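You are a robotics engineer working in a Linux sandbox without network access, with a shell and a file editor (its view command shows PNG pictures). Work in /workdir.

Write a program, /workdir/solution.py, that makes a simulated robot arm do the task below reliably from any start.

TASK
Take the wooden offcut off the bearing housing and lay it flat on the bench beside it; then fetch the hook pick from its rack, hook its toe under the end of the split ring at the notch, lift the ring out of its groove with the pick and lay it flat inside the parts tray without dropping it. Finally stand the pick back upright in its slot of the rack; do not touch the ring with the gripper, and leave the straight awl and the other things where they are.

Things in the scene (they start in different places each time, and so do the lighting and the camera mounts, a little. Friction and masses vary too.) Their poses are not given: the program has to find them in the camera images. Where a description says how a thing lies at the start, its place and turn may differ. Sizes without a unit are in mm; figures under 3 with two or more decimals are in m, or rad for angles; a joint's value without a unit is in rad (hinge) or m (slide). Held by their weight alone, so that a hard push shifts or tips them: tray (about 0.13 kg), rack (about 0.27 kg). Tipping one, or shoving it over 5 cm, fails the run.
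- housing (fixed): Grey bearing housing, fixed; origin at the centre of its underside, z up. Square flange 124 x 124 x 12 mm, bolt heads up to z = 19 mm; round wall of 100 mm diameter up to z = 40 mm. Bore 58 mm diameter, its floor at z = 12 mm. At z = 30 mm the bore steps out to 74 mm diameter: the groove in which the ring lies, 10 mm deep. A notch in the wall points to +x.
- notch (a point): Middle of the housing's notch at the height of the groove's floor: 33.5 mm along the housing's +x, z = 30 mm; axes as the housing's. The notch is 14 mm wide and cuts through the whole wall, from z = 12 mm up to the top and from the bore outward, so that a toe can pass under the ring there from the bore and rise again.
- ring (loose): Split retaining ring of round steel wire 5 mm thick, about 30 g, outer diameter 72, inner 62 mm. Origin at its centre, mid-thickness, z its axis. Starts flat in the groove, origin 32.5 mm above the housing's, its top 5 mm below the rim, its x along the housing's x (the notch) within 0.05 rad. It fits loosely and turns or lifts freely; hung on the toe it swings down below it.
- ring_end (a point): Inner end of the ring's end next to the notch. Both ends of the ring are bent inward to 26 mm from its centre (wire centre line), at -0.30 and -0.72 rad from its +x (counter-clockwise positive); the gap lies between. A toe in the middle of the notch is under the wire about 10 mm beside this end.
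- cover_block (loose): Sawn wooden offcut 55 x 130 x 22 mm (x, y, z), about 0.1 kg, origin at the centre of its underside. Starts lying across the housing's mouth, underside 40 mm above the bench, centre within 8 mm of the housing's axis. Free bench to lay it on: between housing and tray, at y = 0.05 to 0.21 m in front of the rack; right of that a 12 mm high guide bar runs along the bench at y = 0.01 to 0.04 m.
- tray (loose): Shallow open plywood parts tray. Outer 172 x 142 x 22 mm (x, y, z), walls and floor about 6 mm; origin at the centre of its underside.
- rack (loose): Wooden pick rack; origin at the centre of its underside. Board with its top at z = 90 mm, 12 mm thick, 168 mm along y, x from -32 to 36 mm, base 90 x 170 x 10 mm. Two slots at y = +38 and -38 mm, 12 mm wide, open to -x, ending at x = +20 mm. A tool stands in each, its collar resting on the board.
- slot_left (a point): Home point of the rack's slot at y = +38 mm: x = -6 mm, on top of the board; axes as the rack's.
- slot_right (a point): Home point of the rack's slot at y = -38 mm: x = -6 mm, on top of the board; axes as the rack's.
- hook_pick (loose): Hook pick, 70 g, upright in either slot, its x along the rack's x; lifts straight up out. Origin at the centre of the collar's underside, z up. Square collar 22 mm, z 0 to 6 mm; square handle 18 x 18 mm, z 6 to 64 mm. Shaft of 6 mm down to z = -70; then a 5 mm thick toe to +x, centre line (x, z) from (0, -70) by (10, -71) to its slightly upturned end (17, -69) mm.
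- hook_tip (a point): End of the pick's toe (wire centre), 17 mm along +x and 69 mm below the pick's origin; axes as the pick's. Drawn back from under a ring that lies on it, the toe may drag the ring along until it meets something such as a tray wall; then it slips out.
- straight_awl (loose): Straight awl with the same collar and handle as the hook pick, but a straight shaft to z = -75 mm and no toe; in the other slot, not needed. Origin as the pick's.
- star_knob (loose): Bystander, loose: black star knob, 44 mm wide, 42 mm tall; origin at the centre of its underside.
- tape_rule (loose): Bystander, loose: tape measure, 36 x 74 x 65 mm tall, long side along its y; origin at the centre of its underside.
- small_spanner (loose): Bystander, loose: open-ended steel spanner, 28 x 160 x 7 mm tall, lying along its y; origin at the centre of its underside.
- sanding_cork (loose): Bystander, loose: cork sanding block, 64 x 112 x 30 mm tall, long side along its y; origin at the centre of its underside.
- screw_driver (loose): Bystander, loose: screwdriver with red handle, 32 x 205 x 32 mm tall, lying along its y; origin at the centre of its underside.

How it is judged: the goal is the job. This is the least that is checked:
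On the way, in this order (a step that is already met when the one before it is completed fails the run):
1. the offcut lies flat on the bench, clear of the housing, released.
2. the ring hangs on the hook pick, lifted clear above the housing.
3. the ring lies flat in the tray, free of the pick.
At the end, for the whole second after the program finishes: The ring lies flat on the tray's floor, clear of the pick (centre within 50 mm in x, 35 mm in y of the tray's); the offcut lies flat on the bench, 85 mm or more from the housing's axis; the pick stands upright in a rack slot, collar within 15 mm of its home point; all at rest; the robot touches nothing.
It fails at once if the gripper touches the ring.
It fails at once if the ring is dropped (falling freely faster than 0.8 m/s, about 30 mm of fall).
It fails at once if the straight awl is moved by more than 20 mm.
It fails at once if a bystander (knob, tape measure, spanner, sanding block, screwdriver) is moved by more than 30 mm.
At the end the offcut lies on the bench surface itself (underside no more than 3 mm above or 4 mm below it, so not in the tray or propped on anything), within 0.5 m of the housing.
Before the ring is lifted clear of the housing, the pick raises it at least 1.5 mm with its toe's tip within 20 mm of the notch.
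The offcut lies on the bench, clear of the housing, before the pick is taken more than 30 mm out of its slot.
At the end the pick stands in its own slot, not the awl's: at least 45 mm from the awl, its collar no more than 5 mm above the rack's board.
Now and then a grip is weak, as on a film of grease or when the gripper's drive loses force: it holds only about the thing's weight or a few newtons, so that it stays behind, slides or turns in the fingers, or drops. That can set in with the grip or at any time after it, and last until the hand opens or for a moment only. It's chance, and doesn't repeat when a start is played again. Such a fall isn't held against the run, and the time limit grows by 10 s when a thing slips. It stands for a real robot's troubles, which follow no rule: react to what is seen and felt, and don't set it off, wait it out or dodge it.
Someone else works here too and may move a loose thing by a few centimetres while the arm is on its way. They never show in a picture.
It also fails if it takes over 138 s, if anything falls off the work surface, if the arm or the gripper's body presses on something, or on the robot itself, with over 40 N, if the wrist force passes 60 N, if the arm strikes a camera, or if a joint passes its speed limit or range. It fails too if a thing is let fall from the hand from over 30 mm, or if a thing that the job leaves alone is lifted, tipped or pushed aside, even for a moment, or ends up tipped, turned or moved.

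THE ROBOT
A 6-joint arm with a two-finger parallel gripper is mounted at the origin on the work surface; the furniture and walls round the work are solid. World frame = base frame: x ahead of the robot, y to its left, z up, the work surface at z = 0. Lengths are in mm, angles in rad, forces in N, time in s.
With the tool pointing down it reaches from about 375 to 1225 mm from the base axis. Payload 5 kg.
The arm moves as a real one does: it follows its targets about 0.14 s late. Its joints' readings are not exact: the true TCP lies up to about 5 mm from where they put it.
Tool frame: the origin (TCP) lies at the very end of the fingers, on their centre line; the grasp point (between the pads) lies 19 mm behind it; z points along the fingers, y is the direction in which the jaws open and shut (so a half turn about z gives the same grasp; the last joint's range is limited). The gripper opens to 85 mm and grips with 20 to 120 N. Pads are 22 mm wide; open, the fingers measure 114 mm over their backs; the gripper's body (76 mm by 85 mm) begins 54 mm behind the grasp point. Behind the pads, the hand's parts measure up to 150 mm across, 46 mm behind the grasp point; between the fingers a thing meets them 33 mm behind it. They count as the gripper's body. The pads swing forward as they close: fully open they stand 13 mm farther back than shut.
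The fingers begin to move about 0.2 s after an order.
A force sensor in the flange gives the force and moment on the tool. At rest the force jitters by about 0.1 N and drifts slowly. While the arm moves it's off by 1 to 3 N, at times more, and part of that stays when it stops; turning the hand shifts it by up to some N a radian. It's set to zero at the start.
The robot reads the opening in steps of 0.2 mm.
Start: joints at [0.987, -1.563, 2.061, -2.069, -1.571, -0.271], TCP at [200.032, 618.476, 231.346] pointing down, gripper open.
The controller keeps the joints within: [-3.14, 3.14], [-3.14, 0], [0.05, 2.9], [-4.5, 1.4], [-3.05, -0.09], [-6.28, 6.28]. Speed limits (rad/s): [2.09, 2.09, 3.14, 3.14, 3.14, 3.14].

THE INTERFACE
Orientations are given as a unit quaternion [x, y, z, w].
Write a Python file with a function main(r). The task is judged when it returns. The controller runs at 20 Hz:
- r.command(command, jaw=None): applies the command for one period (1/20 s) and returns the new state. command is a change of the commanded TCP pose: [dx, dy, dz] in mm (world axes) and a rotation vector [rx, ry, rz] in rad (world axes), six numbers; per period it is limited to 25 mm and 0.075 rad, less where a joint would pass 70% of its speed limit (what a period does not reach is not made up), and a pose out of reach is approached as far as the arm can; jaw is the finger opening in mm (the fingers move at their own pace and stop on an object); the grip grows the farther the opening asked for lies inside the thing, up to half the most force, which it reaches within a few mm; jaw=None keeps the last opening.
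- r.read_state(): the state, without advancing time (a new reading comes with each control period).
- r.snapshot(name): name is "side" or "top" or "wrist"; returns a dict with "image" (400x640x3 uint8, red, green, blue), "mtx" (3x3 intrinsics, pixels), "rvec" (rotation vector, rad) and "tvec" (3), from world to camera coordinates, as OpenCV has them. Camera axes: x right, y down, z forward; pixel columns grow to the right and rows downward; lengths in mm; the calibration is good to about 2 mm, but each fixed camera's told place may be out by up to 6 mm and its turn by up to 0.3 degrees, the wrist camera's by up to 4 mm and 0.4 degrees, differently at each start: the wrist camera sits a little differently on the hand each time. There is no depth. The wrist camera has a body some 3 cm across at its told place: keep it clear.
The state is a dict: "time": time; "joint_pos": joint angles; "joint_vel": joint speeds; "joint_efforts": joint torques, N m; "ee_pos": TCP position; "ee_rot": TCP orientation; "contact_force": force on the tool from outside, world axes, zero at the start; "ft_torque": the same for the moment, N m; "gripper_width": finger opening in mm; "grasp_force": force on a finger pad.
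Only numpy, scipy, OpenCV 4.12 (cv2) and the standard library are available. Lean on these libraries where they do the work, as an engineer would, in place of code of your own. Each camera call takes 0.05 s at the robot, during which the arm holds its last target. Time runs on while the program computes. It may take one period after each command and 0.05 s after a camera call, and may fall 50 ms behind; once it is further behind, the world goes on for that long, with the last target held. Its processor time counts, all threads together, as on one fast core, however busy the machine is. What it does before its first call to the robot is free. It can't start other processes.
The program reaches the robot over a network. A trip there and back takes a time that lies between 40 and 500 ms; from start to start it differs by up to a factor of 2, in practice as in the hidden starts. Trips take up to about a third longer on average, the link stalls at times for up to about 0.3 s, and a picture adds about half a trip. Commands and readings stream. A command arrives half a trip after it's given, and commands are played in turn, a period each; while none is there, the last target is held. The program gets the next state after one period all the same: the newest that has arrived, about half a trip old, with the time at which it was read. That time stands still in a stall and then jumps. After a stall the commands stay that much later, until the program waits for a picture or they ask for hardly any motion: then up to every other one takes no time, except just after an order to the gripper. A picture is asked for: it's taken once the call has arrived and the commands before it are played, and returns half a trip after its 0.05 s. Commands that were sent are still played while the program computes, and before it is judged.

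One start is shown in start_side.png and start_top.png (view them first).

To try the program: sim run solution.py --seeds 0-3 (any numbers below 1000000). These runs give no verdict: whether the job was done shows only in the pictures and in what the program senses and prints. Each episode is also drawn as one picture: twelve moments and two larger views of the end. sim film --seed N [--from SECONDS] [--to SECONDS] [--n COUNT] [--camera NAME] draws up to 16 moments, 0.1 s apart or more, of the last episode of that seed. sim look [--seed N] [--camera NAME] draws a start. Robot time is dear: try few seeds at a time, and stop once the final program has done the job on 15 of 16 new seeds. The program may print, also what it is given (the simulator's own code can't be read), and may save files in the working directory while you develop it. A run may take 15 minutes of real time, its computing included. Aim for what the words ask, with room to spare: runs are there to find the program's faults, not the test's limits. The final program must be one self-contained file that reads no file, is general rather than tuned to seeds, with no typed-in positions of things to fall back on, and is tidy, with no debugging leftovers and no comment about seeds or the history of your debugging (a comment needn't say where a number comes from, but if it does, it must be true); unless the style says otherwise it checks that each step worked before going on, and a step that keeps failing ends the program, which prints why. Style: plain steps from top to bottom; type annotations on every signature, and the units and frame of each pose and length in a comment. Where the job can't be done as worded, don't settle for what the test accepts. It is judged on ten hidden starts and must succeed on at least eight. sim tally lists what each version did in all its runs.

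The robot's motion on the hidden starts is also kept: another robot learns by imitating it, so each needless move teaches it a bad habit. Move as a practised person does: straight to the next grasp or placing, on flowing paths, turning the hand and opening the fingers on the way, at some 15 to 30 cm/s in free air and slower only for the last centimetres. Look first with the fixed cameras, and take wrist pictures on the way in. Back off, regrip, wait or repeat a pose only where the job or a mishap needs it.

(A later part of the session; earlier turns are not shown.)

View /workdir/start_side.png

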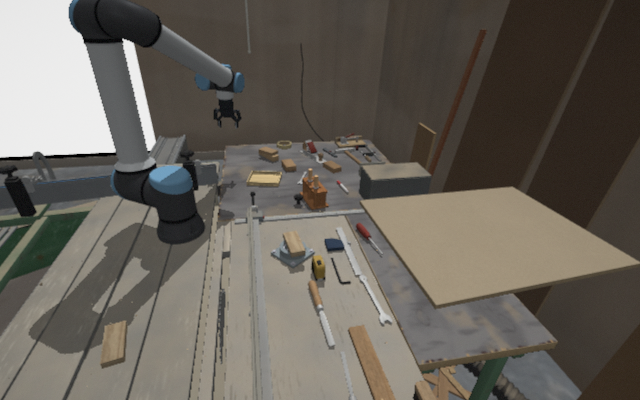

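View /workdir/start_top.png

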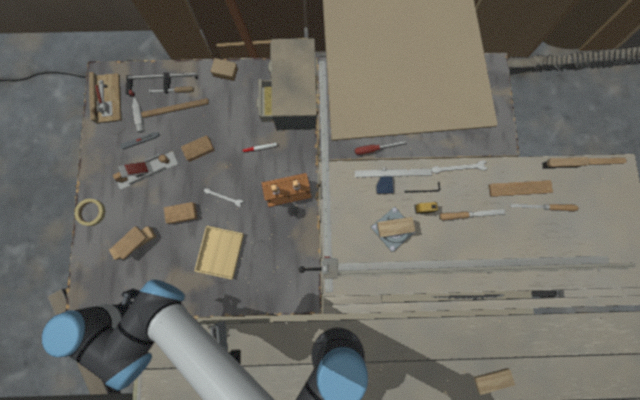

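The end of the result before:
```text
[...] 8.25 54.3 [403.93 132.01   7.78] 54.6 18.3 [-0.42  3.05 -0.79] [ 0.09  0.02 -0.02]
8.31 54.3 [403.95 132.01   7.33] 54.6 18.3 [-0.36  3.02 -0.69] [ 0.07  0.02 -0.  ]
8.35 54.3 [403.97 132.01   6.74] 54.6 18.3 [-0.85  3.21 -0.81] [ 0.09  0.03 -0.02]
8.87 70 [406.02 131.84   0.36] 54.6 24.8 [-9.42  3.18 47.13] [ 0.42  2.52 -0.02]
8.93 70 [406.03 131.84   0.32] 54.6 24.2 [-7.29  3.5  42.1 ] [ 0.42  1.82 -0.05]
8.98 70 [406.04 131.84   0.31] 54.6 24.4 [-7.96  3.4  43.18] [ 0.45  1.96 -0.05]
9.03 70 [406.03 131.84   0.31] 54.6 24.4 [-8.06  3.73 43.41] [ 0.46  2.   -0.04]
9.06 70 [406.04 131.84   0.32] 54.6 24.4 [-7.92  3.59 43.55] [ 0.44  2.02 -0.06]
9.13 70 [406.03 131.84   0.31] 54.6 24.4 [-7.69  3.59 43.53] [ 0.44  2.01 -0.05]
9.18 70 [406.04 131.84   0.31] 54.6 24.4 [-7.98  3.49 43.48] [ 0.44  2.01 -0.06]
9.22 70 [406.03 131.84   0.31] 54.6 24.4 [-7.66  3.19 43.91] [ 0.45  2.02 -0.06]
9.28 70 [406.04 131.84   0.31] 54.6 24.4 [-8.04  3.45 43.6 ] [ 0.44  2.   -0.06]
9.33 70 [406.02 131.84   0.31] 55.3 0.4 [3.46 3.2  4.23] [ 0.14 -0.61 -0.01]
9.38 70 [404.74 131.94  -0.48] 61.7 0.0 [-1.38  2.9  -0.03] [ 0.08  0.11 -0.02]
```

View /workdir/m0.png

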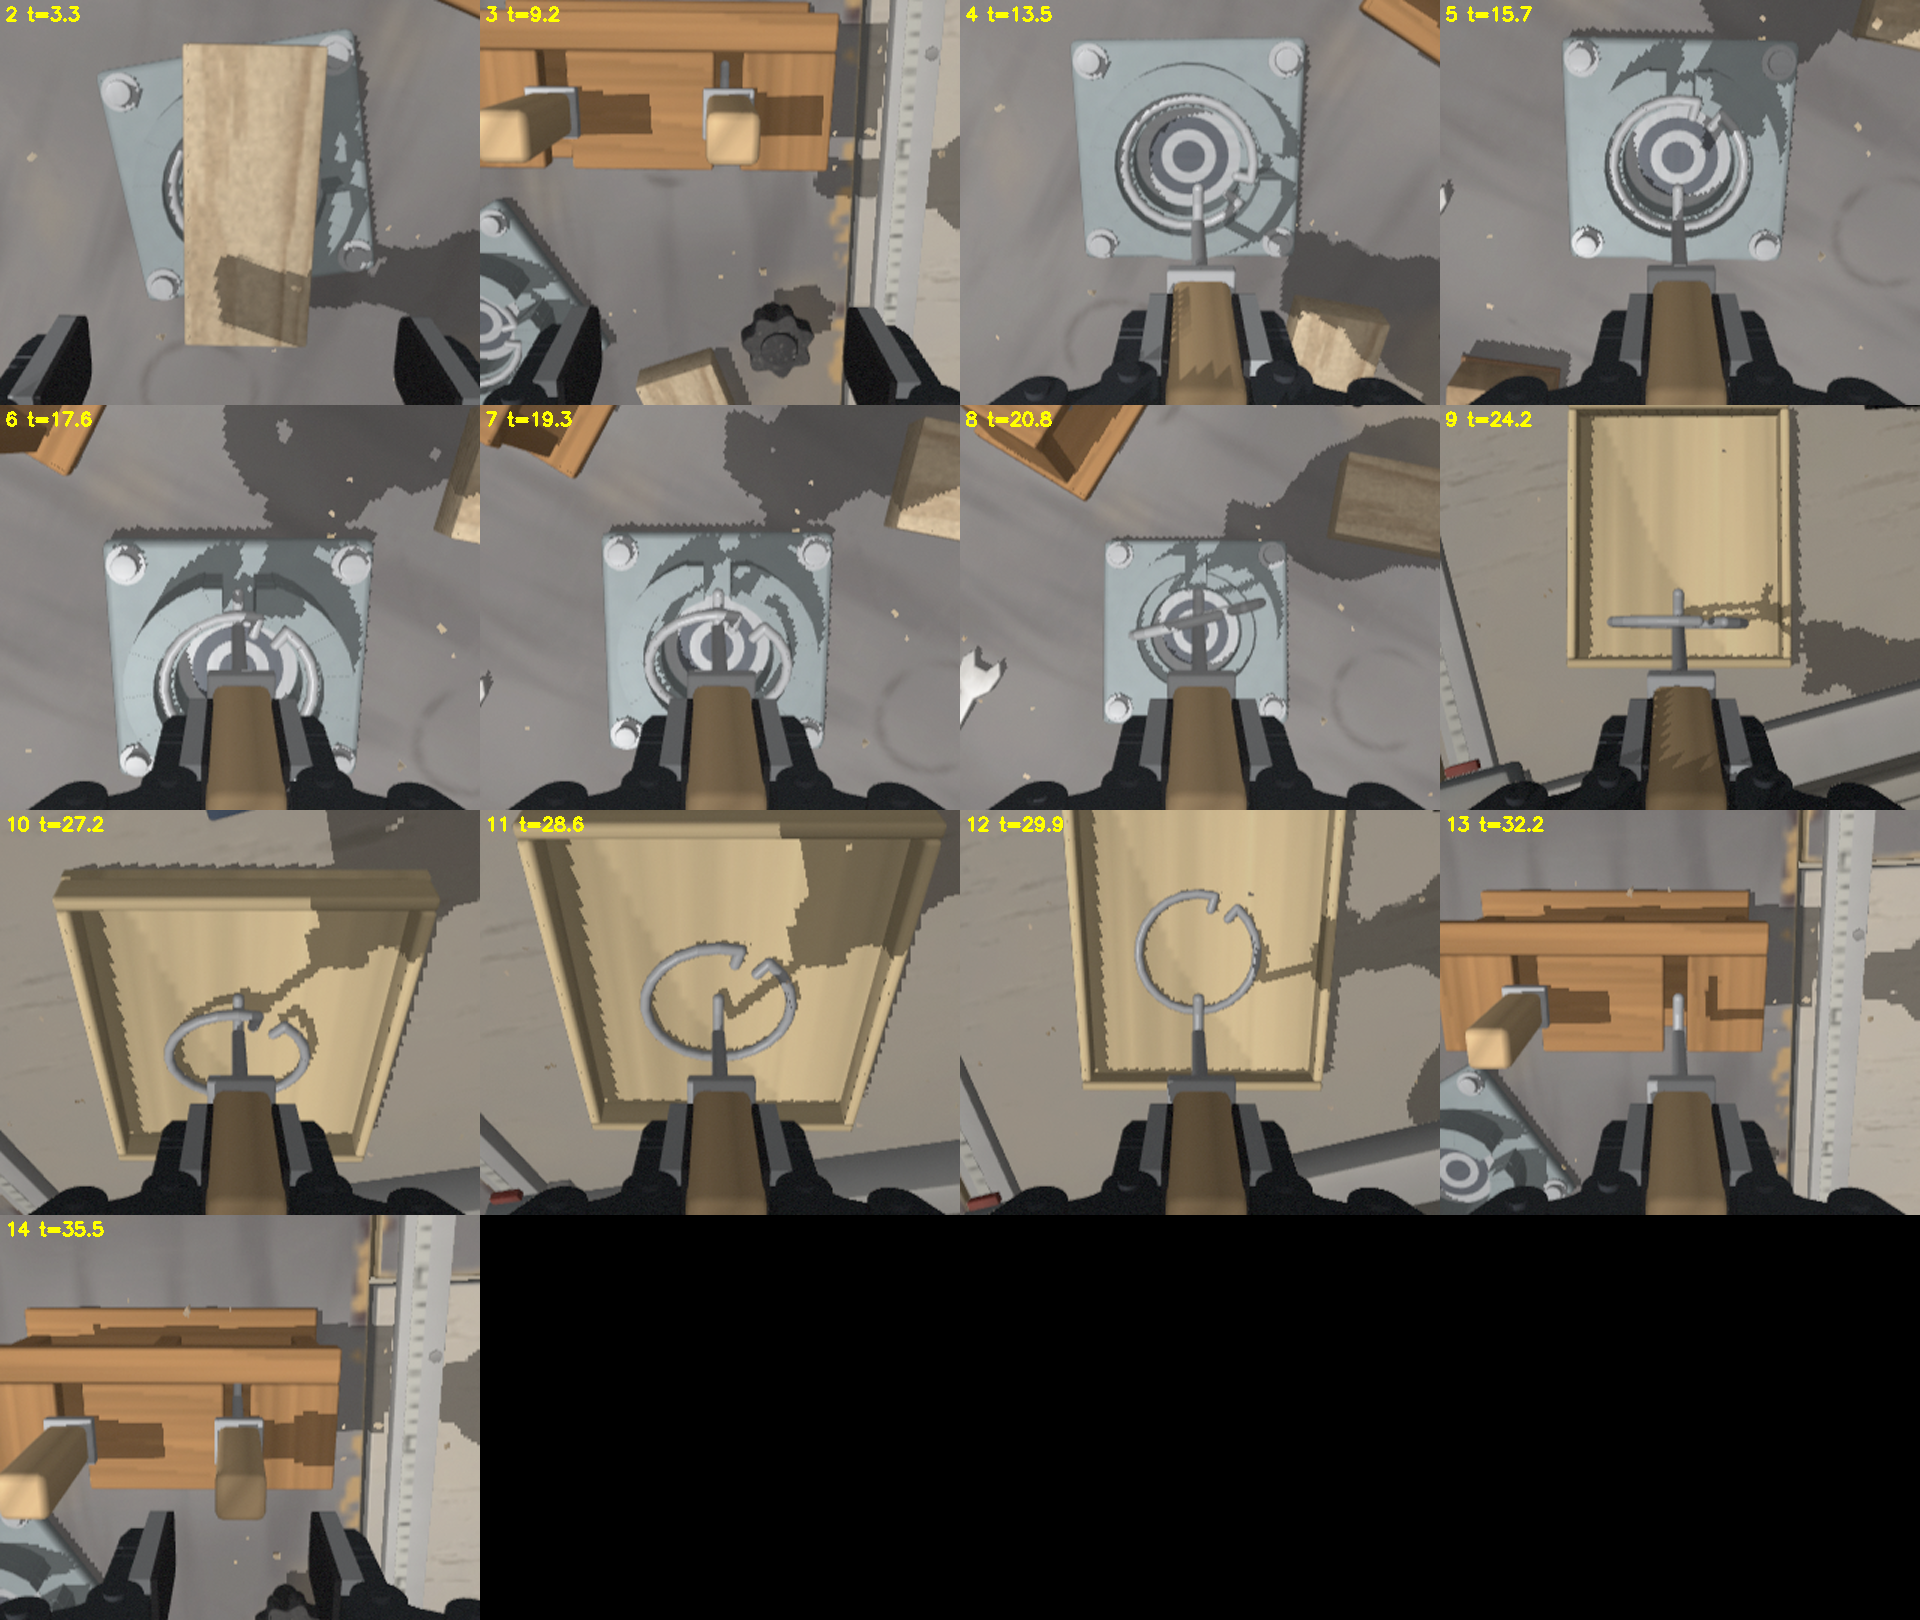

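```bash
cd /workdir; sim film --seed 2 --from 24.8 --to 25.9 --n 12 --camera wrist;  sim film --seed 2 --from 19.2 --to 21.8 --n 16 --camera wrist
```

View /workdir/pics/part_4_2.png

View /workdir/pics/part_5_2.png

```text
picture: /workdir/pics/part_4_2.png
picture: /workdir/pics/part_5_2.png
```

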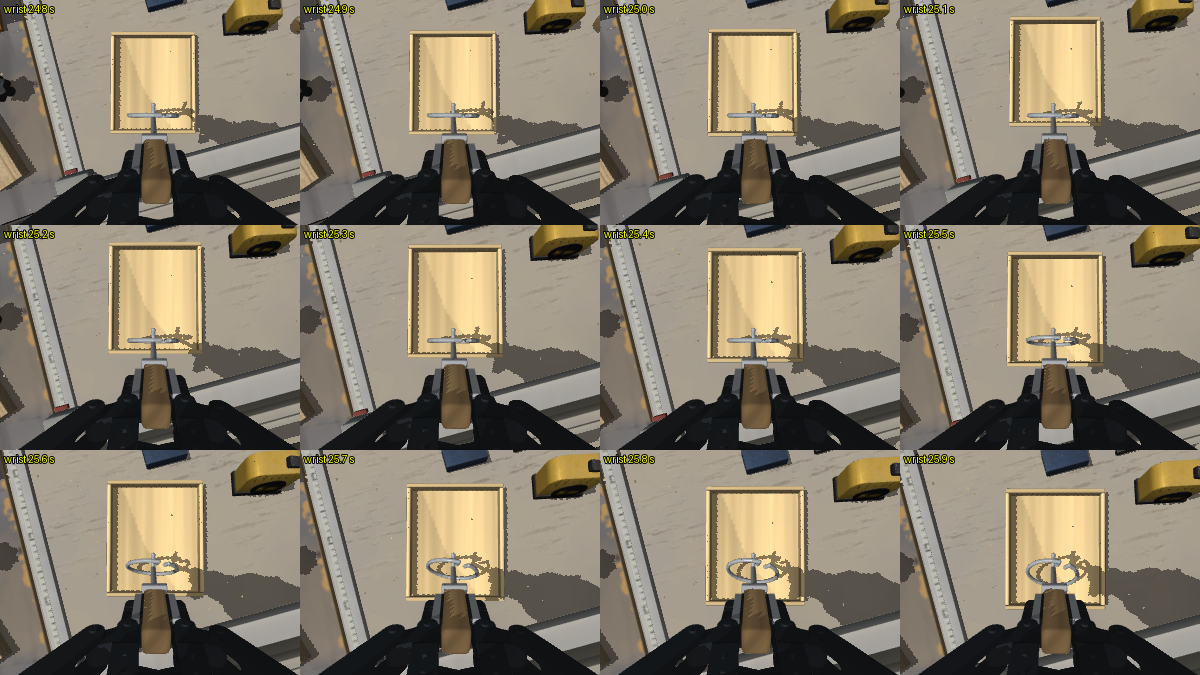

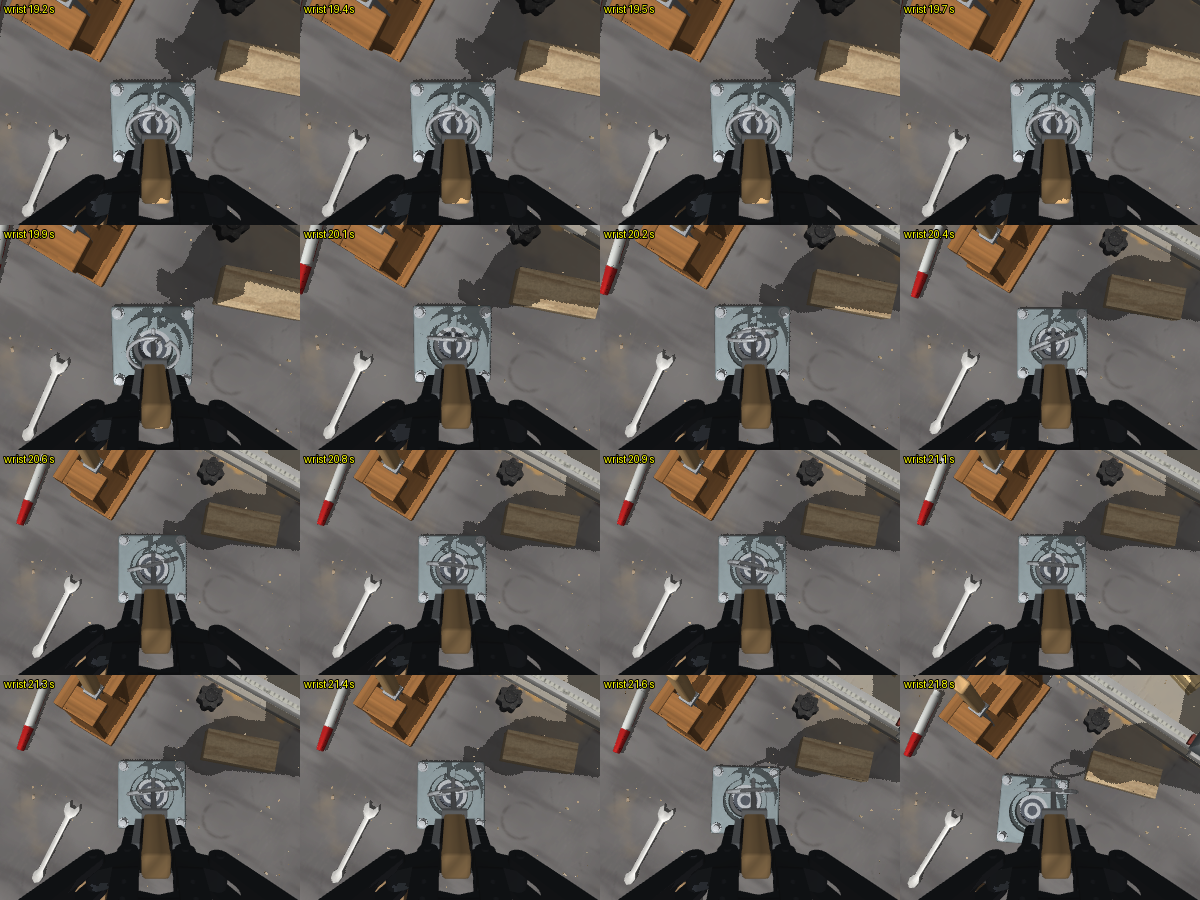

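```bash
cd /workdir; cat > solution.py <<'E'
"""Lift a split ring out of a bearing housing with a hook pick and lay it in a tray.

Lengths are in mm, angles in rad, forces in N, times in s. A pose is a 4x4 matrix from
a thing's frame to the world (robot base) frame unless its comment says otherwise.
The hand frame has its origin at the TCP, z up along the hand, y along the jaws and
x towards the wrist camera, so that it is parallel to the frame of the held pick.
The heel frame is the pick's frame moved down to where the shaft bends into the toe.
"""
from __future__ import annotations

from dataclasses import dataclass
from itertools import product
from typing import Any, Callable, Sequence

import cv2
import numpy as np
from scipy.optimize import least_squares
from scipy.spatial.transform import Rotation

Array = np.ndarray
Span = tuple[float, float]
Leg = tuple[Array, float]  # a pose to go to and the speed on the way there, mm/s

TRIES = 4  # at any one step


class StepFailed(Exception):
    """A step of the job cannot be completed; the message says why."""


# ----------------------------------------------------------------------- geometry

def frame(x: float = 0, y: float = 0, z: float = 0, yaw: float = 0, pitch: float = 0) -> Array:
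    """Pose from a shift (mm), a turn about z and then one about y (rad; positive dips x)."""
    cy, sy, cp, sp = np.cos(yaw), np.sin(yaw), np.cos(pitch), np.sin(pitch)
    return np.array([[cy * cp, -sy, cy * sp, x],
                     [sy * cp, cy, sy * sp, y],
                     [-sp, 0, cp, z],
                     [0, 0, 0, 1]])


def apply(pose: Array, points: Any) -> Array:
    """Points (mm) given in a pose's own frame, expressed in its parent frame."""
    return np.asarray(points, float) @ pose[:3, :3].T + pose[:3, 3]


def within(pose: Array, points: Any) -> Array:
    """Points (mm) given in a pose's parent frame, expressed in its own frame."""
    return apply(np.linalg.inv(pose), points)


def yaw_of(pose: Array) -> float:
    """Heading (rad) of a pose's x axis in its parent frame."""
    return float(np.arctan2(pose[1, 0], pose[0, 0]))


def pitch_of(pose: Array) -> float:
    """Dip (rad) of a pose's x axis in its parent frame."""
    return float(-np.arcsin(np.clip(pose[2, 0], -1, 1)))


def nearest_turn(angle: float, near: float, period: float = 2 * np.pi) -> float:
    """The angle (rad), plus whole periods, that lies closest to `near`."""
    return angle + period * round((near - angle) / period)


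def lattice(x: Any, y: Any, z: Any) -> Array:
    """All points (mm) with these coordinates; two values each give the corners of a box."""
    return np.array(list(product(x, y, z)), float)


def circle(radius: float, z: float, angles: Array = np.arange(24) * np.pi / 12) -> Array:
    """Points (mm) on a level circle about the z axis."""
    return np.c_[radius * np.cos(angles), radius * np.sin(angles), np.full(len(angles), z)]


# ------------------------------------------------------------------------- things

@dataclass(frozen=True)
class Thing:
    """What a thing looks like: its shape and its warmth, log(red / blue)."""
    name: str
    parts: tuple[Array, ...]  # corners of convex parts, mm, in the thing's frame
    top: float                # height of the face that a camera above sees, mm, thing's frame
    warmth: Span              # of the surroundings, and of the thing itself


# The offcut's frame has x along its length here, as the hand's has when it holds it.
OFFCUT = Thing("offcut", (lattice((-65, 65), (-27.5, 27.5), (0, 22)),), 22, (-0.1, 0.4))
TRAY = Thing("tray", (lattice((-86, 86), (-71, 71), (0, 22)),), 22, (0.15, 0.42))
RACK = Thing("rack", (lattice((-32, 36), (-84, 84), (78, 90)), lattice((-28, 32), (-78, 78), (10, 78)),
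                      lattice((-45, 45), (-85, 85), (0, 10))), 90, (0.45, 0.8))
# The flange's rounded edges make it look a little smaller than it is.
HOUSING = Thing("housing", (lattice((-61.5, 61.5), (-61.5, 61.5), (0, 12)),
                            np.r_[circle(50, 12), circle(50, 40)]), 12, (0.15, -0.2))
TOOL = Thing("tool", (lattice((-11, 11), (-11, 11), (0, 6)),
                      lattice((-8.5, 8.5), (-8.5, 8.5), (6, 64))), 64, (0.8, 0.3))
HELD_PICK = (lattice((-12, 12), (-12, 12), (69, 134)),
             lattice((-4, 21), (-4, 4), (-4, 70)))  # boxes round the pick, mm, heel frame

OFFCUT_WIDTH, HANDLE_WIDTH = 55.0, 18.0             # between the pads, mm
RIM, WIRE_RADIUS, WIRE_Z = 40.0, 33.5, 32.5         # wall's top; ring's centre line; mm, housing frame
TRAY_FLOOR = 6.0                                    # mm, tray frame
SLOT_X, SLOTS_Y, BOARD = -6.0, (38.0, -38.0), 90.0  # the slots' home points, mm, rack frame
SHAFT, GRIP_Z = 70.0, 19.0                          # heel below, TCP above the pick's origin, mm
GUIDE_BAR_Y, FREE_STRIP_Y = (10.0, 40.0), (50.0, 210.0)  # as the task gives them, mm, world
WORK_CENTRE, WORK_HALF = np.array([540.0, 100.0, 0.0]), (240.0, 480.0)  # area searched, mm, world

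# Edges of the open left pad as (start, end, number of points), mm, hand frame.
PAD_EDGES = (((6, 42.6, 13.8), (-4, 42.6, 13.8), 10), ((-10.4, 42.6, 22), (-10.4, 42.6, 34), 8),
             ((11, 44.5, 44), (11, 44.5, 20), 12), ((11, 44.3, 16.8), (11, 43.2, 16.8), 3))
# Pairs of points just on and just off the pick's steel as the wrist camera sees it, mm, heel frame.
STEEL_EDGES = np.array(
    [((9.9, y, 76), (9, y, 78)) for y in (-6, -4, -2, 0, 2, 4, 6)]            # collar to handle
    + [((11, y, 71.5), (11.7, y, 70)) for y in (-9, -6, 6, 9)]                # collar's front
    + [((11, 10.2 * s, 73), (11, 12 * s, 73)) for s in (1, -1)]               # collar's sides
    + [((0, 2 * s, z), (0, 4.2 * s, z)) for s in (1, -1) for z in (20, 45)]   # shaft
    + [((x, 1.4 * s, 0), (x, 3.7 * s, 0)) for s in (1, -1) for x in (10, 16)]  # toe
    + [((18.3, y, 1), (21, y, 0.5)) for y in (-0.8, -0.4, 0, 0.4, 0.8)])      # tip


def gripper_parts(width: float) -> list[Array]:
    """Boxes (mm, hand frame) that enclose the fingers at the given opening (mm)."""
    half, back = width / 2, 13 * (width / 85) ** 3
    pads = [lattice((-13, 13), (s * (half - 1), s * (half + 17)), (back - 1, 60)) for s in (1, -1)]
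    links = [lattice((-21, 21), (s * max(half - 22, 0), s * 80), (back + 36, 100)) for s in (1, -1)]
    return pads + links


# ------------------------------------------------------------------------- vision

class View:
    """One picture, split into lightness and two colour ratios that shadows leave unchanged."""

    def __init__(self, shot: dict[str, Any], to_camera: Array) -> None:
        self.intrinsics = np.asarray(shot["mtx"], float)
        self.to_camera = to_camera  # world to camera frame
        self.hand = np.eye(4)       # hand pose at which a wrist picture was taken
        log = np.log(cv2.GaussianBlur(shot["image"].astype(np.float32), (0, 0), 0.7) + 2)
        self.warm = log[..., 0] - log[..., 2]
        self.green = 2 * log[..., 1] - log[..., 0] - log[..., 2]
        self.light = (log[..., 0] + log[..., 1] + log[..., 2]) / 3
        self.clear = np.ones(self.warm.shape, np.float32)  # 0 where something is in the way

    def eye(self) -> Array:
        """The camera's centre (mm, world)."""
        return within(self.to_camera, np.zeros(3))

    def pixels(self, points: Array) -> Array:
        """Pixel (column, row) of each point (mm, world)."""
        rays = apply(self.to_camera, points) @ self.intrinsics.T
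        return rays[..., :2] / rays[..., 2:]

    def at(self, channel: Array, pose: Array, points: Array) -> Array:
        """A channel's values where the points (mm, in the pose's frame) appear."""
        return sample(channel, self.pixels(apply(pose, points)))

    def hide(self, parts: Sequence[Array], pose: Array) -> None:
        """Leave the pixels covered by these parts (mm, in the pose's frame) out of later fits."""
        for part in parts:
            fill_hull(self.clear, self.pixels(apply(pose, part)), 0)


def camera_of(shot: dict[str, Any]) -> Array:
    """The told world-to-camera transform of a picture."""
    pose = frame(*np.ravel(shot["tvec"]))
    pose[:3, :3] = Rotation.from_rotvec(np.ravel(shot["rvec"])).as_matrix()
    return pose


def fill_hull(image: Array, pixels: Array, value: float) -> None:
    """Paint the convex hull of the pixels into the image."""
    cv2.fillConvexPoly(image, cv2.convexHull(np.rint(pixels * 8).astype(np.int32)), value, shift=3)


def sample(channel: Array, pixels: Array) -> Array:
    """Interpolated values of a channel at the pixels; 0 outside the picture."""
    where = pixels.astype(np.float32).reshape(-1, pixels.shape[-2], 2)
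    return cv2.remap(channel, where, None, cv2.INTER_LINEAR).reshape(pixels.shape[:-1])


def level_grid(centre: Array, half: Span, cell: float) -> Array:
    """Points (mm, world) of a level grid that reaches `half` (mm in x, y) from its centre."""
    x, y = np.meshgrid(*(np.arange(-h, h + 0.1, cell) for h in half), indexing="ij")
    return centre + np.dstack([x, y, np.zeros_like(x)])


def find_edges(channel: Array, pixels: Array, normals: Array, reach: float) -> tuple[Array, Array]:
    """Place (pixels) and size of the channel's best drop within `reach` along each normal."""
    steps = np.arange(-reach - 1, reach + 1.01, 0.5)
    profile = sample(channel, pixels[:, None] + steps[:, None] * normals[:, None])
    drop, steps = profile[:, :-4] - profile[:, 4:], steps[2:-2]
    best = np.clip((drop * (1 - 0.5 * (steps / reach) ** 2)).argmax(1), 1, len(steps) - 2)
    before, peak, after = (drop[np.arange(len(best)), best + k] for k in (-1, 0, 1))
    between = 0.5 * (after - before) / np.maximum(2 * peak - before - after, 1e-6)
    return pixels + (steps[best] + 0.5 * np.clip(between, -1, 1))[:, None] * normals, peak


def outline(view: View, parts: Sequence[Array], pose: Array) -> tuple[Array, Array]:
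    """Visible points (mm, thing's frame) of a silhouette and their outward image normals."""
    points, normals = [], []
    background = view.clear.copy()
    for part in parts:
        corners = view.pixels(apply(pose, part))
        fill_hull(background, corners, 0)
        hull = cv2.convexHull(corners.astype(np.float32), returnPoints=False).ravel()
        for a, b in zip(hull, np.roll(hull, -1)):
            side = corners[b] - corners[a]
            length = float(np.clip(np.hypot(*side), 1, 1000))
            along = np.arange(3, length - 2.9, 3)[:, None] / length
            points.append(part[a] + along * (part[b] - part[a]))
            normals.append(np.ones_like(along) * [side[1], -side[0]] / length)
    points, normals = np.vstack(points), np.vstack(normals)
    if len(points) == 0:
        return points, normals
    pixels = view.pixels(apply(pose, points))
    seen = sample(background, pixels + 2 * normals) * sample(view.clear, pixels - 3 * normals) > 0.9
    return points[seen], normals[seen]


def fit(view: View, thing: Thing, pose: Array, free: Sequence[int] = (0, 1, 2, 3),
        reaches: Sequence[float] = (10, 5, 3)) -> tuple[Array, float]:
    """Pull a pose onto the thing's silhouette; also returns the share that then matches.

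    `free` lists the arguments of `frame` that may change, `reaches` the search widths (pixels).
    """
    def moved(change: Array) -> Array:
        values = np.zeros(5)
        values[list(free)] = change
        return pose @ frame(*values[:3], *values[3:] / 60)

    def misses(change: Array) -> Array:
        across = ((view.pixels(apply(moved(change), points)) - targets) * normals).sum(1)
        return np.r_[across * weights, 0.1 * change]

    channel, share = view.warm * np.sign(thing.warmth[1] - thing.warmth[0]), 0.0
    for reach in reaches:
        points, normals = outline(view, thing.parts, pose)
        if len(points) < 12:
            return pose, 0.0
        targets, drops = find_edges(channel, view.pixels(apply(pose, points)), normals, reach)
        # Blur lets the colour of the lighter side spill over an edge.
        spill = sample(view.light, targets - 1.5 * normals) - sample(view.light, targets + 1.5 * normals)
        targets -= 0.55 * spill[:, None] * normals
        weights = np.clip(drops / 0.05, 0.05, 1)
        result = least_squares(misses, np.zeros(len(free)), loss="cauchy", f_scale=reach / 5,
                               ftol=1e-4, max_nfev=15)
        pose = moved(result.x)
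        share = float(np.mean((np.abs(result.fun[:len(points)]) < 1.2 * weights) & (drops > 0.025)))
    return pose, share


def search(view: View, thing: Thing, centre: Array, half: Span, yaws: Array) -> Array:
    """Rough pose of a thing whose origin is within `half` (mm in x, y) of `centre` (mm, world)."""
    cell, cells = 3.0, 42  # mm; half the template's side
    around, own = thing.warmth
    likeness = (np.clip((view.warm - around) / (own - around), 0, 1) - 0.5) * view.clear
    plane, eye = centre + [0, 0, thing.top], view.eye()
    grid = level_grid(plane, (half[0] + cell * cells, half[1] + cell * cells), cell)
    plan = sample(likeness, view.pixels(grid))
    best_score, best_pose = -np.inf, np.eye(4)
    for yaw in yaws:
        shape = np.zeros((2 * cells + 1, 2 * cells + 1), np.float32)
        for part in thing.parts:
            rays = apply(frame(*centre, yaw), part) - eye
            on_plane = eye + rays * (plane[2] - eye[2]) / rays[:, 2:]
            fill_hull(shape, (on_plane - plane)[:, 1::-1] / cell + cells, 1)
        inner = shape - cv2.erode(shape, np.ones((15, 15)))
        outer = cv2.dilate(shape, np.ones((9, 9))) - shape
        scores = cv2.matchTemplate(plan, inner / inner.sum() - outer / outer.sum(), cv2.TM_CCORR)
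        _, score, _, (column, row) = cv2.minMaxLoc(scores)
        if score > best_score:
            best_score = score
            best_pose = frame(*grid[row + cells, column + cells, :2], centre[2], yaw)
    return best_pose


def locate(view: View, thing: Thing, guess: Array, shift: float = 60, turn: float = 0.6) -> Array | None:
    """Pose of a level thing within `shift` (mm) and `turn` (rad) of the guess, if it is seen."""
    yaws = yaw_of(guess) + np.arange(-turn, turn + 0.01, 0.12)
    pose, share = fit(view, thing, search(view, thing, guess[:3, 3], (shift, shift), yaws))
    return pose if share > 0.6 and abs(pose[2, 3] - guess[2, 3]) < 10 else None


def correct_mount(shot: dict[str, Any], told: Array) -> Array:
    """The hand-to-camera transform, shifted so that the open pads appear where they are."""
    view = View(shot, told)
    points, ahead = [], []
    for (start, end, count), side in product(PAD_EDGES, (1, -1)):
        line = np.linspace(start, end, count) * [1, side, 1]
        points.append(line)
        ahead.append(line + 0.01 * side * (line[-1] - line[0]))
    points = np.vstack(points)
    along = view.pixels(np.vstack(ahead)) - view.pixels(points)
    normals = along[:, ::-1] * [1, -1] / np.linalg.norm(along, axis=1, keepdims=True)

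    shifts = lattice(*[range(-6, 7)] * 3)  # mm, hand frame
    pixels = view.pixels(points + shifts[:, None])
    contrast = sample(view.light, pixels + 2.5 * normals) - sample(view.light, pixels - 2.5 * normals)
    shift = shifts[np.clip(contrast, -0.5, 0.5).mean(1).argmax()]
    for reach in (3, 2):
        targets, _ = find_edges(-np.exp(view.light), view.pixels(points + shift), normals, reach)
        shift = least_squares(lambda s: ((view.pixels(points + s) - targets) * normals).sum(1),
                              shift, loss="soft_l1", f_scale=0.3).x
    return told @ frame(*shift)


def shows_toe(view: View, tool: Array) -> bool:
    """Whether grey steel shows in the slot ahead of the tool's collar."""
    slot = view.at(view.warm, tool, lattice((11, 13, 15, 17), (-2, -1, 0, 1, 2), (-69,)))
    board = view.at(view.warm, tool, lattice((-10, 0, 10), (-22, 22), (0,)))
    return bool(np.median(slot.reshape(4, 5).min(1)) < 0.6 * np.median(board))


def groove_colours(view: View, housing: Array, angles: Array) -> Array:
    """Colour where the ring's wire lies at these angles (rad), less that of the housing's wall."""
    def colours(points: Array) -> Array:
        return np.c_[view.at(view.warm, housing, points), view.at(view.green, housing, points)]

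    wall = np.median(colours(circle(43.5, RIM, np.linspace(-2.4, 2.4, 40))), axis=0)
    return colours(circle(WIRE_RADIUS, WIRE_Z, angles)) - wall


def find_notch(view: View, housing: Array) -> tuple[Array, Array]:
    """The housing's pose, turned in quarters to match the ring's gap; and the ring's colour."""
    steel = np.median(groove_colours(view, housing, np.linspace(0, 2 * np.pi, 60)), axis=0)
    quarters, gap = np.arange(4) * np.pi / 2, np.linspace(-0.58, -0.44, 9)  # rad, housing frame
    wire = [groove_colours(view, housing, q + gap).mean(0) @ steel / (steel @ steel) for q in quarters]
    if np.diff(np.sort(wire))[0] < 0.3:
        raise StepFailed("the ring's gap cannot be made out")
    return housing @ frame(yaw=quarters[np.argmin(wire)]), steel


def groove_is_empty(view: View, housing: Array, steel: Array) -> bool:
    """Whether the ring's colour has gone from the side of the groove that has the notch."""
    colours = groove_colours(view, housing, np.linspace(-0.1, 1.0, 20))
    return bool(np.median(colours @ steel) < 0.5 * steel @ steel)


def pick_has_slipped(view: View, heel: Array) -> bool:
    """Whether the handle's foot is out of place, given the heel's pose in the hand frame."""
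    on_collar, on_handle = view.pixels(apply(view.hand @ heel, STEEL_EDGES[:7])).transpose(1, 0, 2)
    expected = (on_collar + on_handle) / 2
    found, drops = find_edges(view.warm, expected, np.tile([0.0, -1.0], (7, 1)), 8)
    return bool(np.median(drops) < 0.12 or abs(np.median(found[:, 1] - expected[:, 1])) > 3.5)


def measure_heel(view: View, heel: Array) -> Array:
    """The heel's pose in the hand frame, seen against wood; `heel` itself if that still fits."""
    def scores(poses: list[Array]) -> Array:
        warm = sample(view.warm, view.pixels(np.array([apply(view.hand @ p, STEEL_EDGES) for p in poses])
                                             .reshape(len(poses), -1, 3)))
        return np.clip(warm[:, 1::2] - warm[:, ::2], -0.1, 0.4).mean(1)

    # The pads keep the pick in their plane: it can only slide and swing about their middle.
    length = 19 + GRIP_Z + SHAFT
    poses = [frame(z=19, pitch=swing) @ frame(z=-length - slide)
             for slide in np.arange(-3, 44, 1.5) for swing in np.arange(-0.7, 0.7, 0.02)]
    rough = poses[scores(poses).argmax()]
    nudges = [frame(x, 0, z, 0, swing) for x, z, swing in lattice((-2, -1, 0, 1, 2), (-1, 0, 1), (-0.01, 0, 0.01))]
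    poses = [rough @ nudge for nudge in nudges]
    found = scores(poses)
    return poses[found.argmax()] if found.max() > 1.2 * scores([heel @ n for n in nudges]).max() else heel


def ring_hangs(view: View, heel: Array, wood: float) -> bool:
    """Whether steel shows on both sides of the heel (world) against wood of this warmth."""
    across = lattice(np.arange(-14, 26), (-18, 18), (-4,))  # mm from the heel, level
    warm = view.at(view.warm, frame(*heel[:3, 3], yaw_of(heel)), across)
    return bool(warm.reshape(-1, 2).min(0).max() < 0.5 * wood)


def ring_in_tray(view: View, tray: Array, wood: float) -> bool:
    """Whether the ring's whole circle shows on the floor of the tray, of this warmth."""
    centres = lattice(np.arange(-46, 47, 1.5), np.arange(-31, 32, 1.5), (0,))  # mm, tray frame
    wire = circle(WIRE_RADIUS, TRAY_FLOOR + 2.5)
    return bool((view.at(view.warm, tray, centres[:, None] + wire) < 0.55 * wood).mean(1).max() > 0.8)


def tray_warmth(view: View, tray: Array) -> float:
    """Warmth of the tray's floor."""
    return float(np.median(view.at(view.warm, tray, lattice(range(-30, 71, 10), range(-50, 51, 10), (TRAY_FLOOR,)))))


# ------------------------------------------------------------------------- motion

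PERIOD = 0.05                # of the controller, s
FAST = 280.0                 # in free air, mm/s
TURN_RATE = 1.25             # rad/s
SQUEEZE = 0.65               # mm inside a thing: a grip light enough to give way in a knock
FIRM, CONTACT = 6.0, 12.0    # least force on a pad in a sound grip; upward force of a knock; N


class Arm:
    """Smooth moves, gripping and wrist pictures."""

    def __init__(self, r: Any) -> None:
        self.r = r
        self.state = r.read_state()
        self.hand = frame(*self.state["ee_pos"])  # commanded hand pose
        self.hand[:3, :3] = Rotation.from_quat(self.state["ee_rot"]).as_matrix() * [1, -1, -1]
        self.jaw = 85.0                           # ordered opening, mm
        self.held = np.eye(4)                     # frame that moves steer, in the hand frame
        self.last_touch = self.state              # newest state in which the pads felt something
        shot = r.snapshot("wrist")
        self.told_mount = camera_of(shot) @ self.hand  # hand to camera frame
        self.mount = correct_mount(shot, self.told_mount)

    def pose(self) -> Array:
        """Commanded pose of the steered frame: the hand's, or the heel's while the pick is held."""
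        return self.hand @ self.held

    def step(self, hand: Array) -> None:
        """Command a hand pose for one period."""
        turn = Rotation.from_matrix(hand[:3, :3] @ self.hand[:3, :3].T).as_rotvec()
        self.state = self.r.command(np.r_[hand[:3, 3] - self.hand[:3, 3], turn], self.jaw)
        self.hand = hand
        if self.state["grasp_force"] > 0.05:
            self.last_touch = self.state

    def wait(self, seconds: float, until: Callable[[], bool]) -> bool:
        """Hold still until the condition is met; False if that takes longer than given."""
        for _ in range(round(seconds / PERIOD)):
            self.step(self.hand)
            if until():
                return True
        return False

    def move(self, legs: Sequence[Leg], stop: Callable[[], bool] | None = None, ease: float = 0.45) -> bool:
        """Go through the legs in one motion, rounded over `ease` (s); False if `stop` cut it short."""
        now = self.pose()
        knots, times = [np.r_[now[:3, 3], yaw_of(now), pitch_of(now)]], [0.0]
        for pose, speed in legs:
            knots.append(np.r_[pose[:3, 3], nearest_turn(yaw_of(pose), knots[-1][3]), pitch_of(pose)])
            change = knots[-1] - knots[-2]
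            times.append(times[-1] + max(np.linalg.norm(change[:3]) / speed,
                                         np.linalg.norm(change[3:]) / TURN_RATE, 1e-4))
        window = np.hanning(round(ease / PERIOD) + 2)[1:-1]
        clock = PERIOD * np.arange(2 - len(window), np.ceil(times[-1] / PERIOD) + len(window))
        path = [np.convolve(np.interp(clock, times, axis), window / window.sum(), "valid")
                for axis in np.transpose(knots)]
        to_hand = np.linalg.inv(self.held)
        for values in np.transpose(path):
            self.step(frame(*values) @ to_hand)
            if stop and stop():
                return False
        return True

    def knocked(self) -> bool:
        """Whether the hand, or what it holds, presses down on something."""
        return self.state["contact_force"][2] > CONTACT

    def empty(self) -> bool:
        """Whether the pads have lost what they held."""
        return self.state["time"] - self.last_touch["time"] > 0.12 and self.state["grasp_force"] <= 0.05

    def upset(self) -> bool:
        """Whether the held thing is lost or has knocked on something."""
        return self.empty() or self.knocked()

    def grip(self, size: float) -> bool:
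        """Close on a thing of this size (mm); False unless the grip feels sound."""
        self.jaw = size - SQUEEZE
        return self.wait(1.6, lambda: self.state["grasp_force"] > FIRM)

    def release(self, opening: float) -> bool:
        """Open to this width (mm); True if the thing stayed in the pads, unknocked, until then."""
        def free() -> bool:
            nonlocal calm
            calm = calm and not self.upset()
            return self.state["gripper_width"] > min(shut + 2, opening - 1)

        calm, shut, self.jaw, self.held = True, self.jaw, opening, np.eye(4)
        if not self.wait(2.5, free):
            raise StepFailed("the gripper does not open")
        return calm

    def look(self) -> View:
        """A wrist picture with the corrected camera pose and the fingers masked out."""
        shot = self.r.snapshot("wrist")
        hand = np.linalg.inv(camera_of(shot)) @ self.told_mount
        view = View(shot, self.mount @ np.linalg.inv(hand))
        view.hand = hand
        view.hide(gripper_parts(self.jaw), hand)
        return view


def route(start: Array, goal: Array, rack: Array, radius: float, drop: float, speed: float = FAST) -> list[Leg]:
    """Legs from one pose to another that pass over the things on the bench and the rack.

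    The load reaches `radius` (mm) sideways and `drop` (mm) down from the steered frame.
    """
    steps = np.arange(41)
    line = np.linspace(start[:3, 3], goal[:3, 3], len(steps))
    reach = np.hypot(line[:, 0], line[:, 1])
    line[:, :2] *= np.maximum(min(400, reach[0], reach[-1]) / reach, 1)[:, None]  # keep off the base

    x, y, _ = within(rack, line).T
    floor = np.full(len(steps), 70.0)  # clear of the tallest bystander, mm, world
    floor[(np.abs(x) < 45 + radius) & (np.abs(y) < 85 + radius)] = BOARD + 15
    if radius > 20:  # the pick alone is narrow enough to pass beside the awl
        floor[np.hypot(x - SLOT_X, np.maximum(np.abs(y) - SLOTS_Y[0], 0)) < 20 + radius] = BOARD + 78
    heights, corners = np.maximum(line[:, 2], floor + drop), [0]
    while corners[-1] < steps[-1]:  # the shortest line that stays above these heights
        rise = heights[corners[-1] + 1:] - heights[corners[-1]]
        corners.append(corners[-1] + 1 + int(np.argmax(rise / steps[1:len(rise) + 1])))
    line[:, 2] = np.interp(steps, corners, heights[corners])

    turns = np.linspace((yaw_of(start), pitch_of(start)),
                        (nearest_turn(yaw_of(goal), yaw_of(start)), pitch_of(goal)), len(steps))
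    return [(frame(*point, *turn), speed) for point, turn in zip(line, turns)] + [(goal, speed)]
E
echo
```

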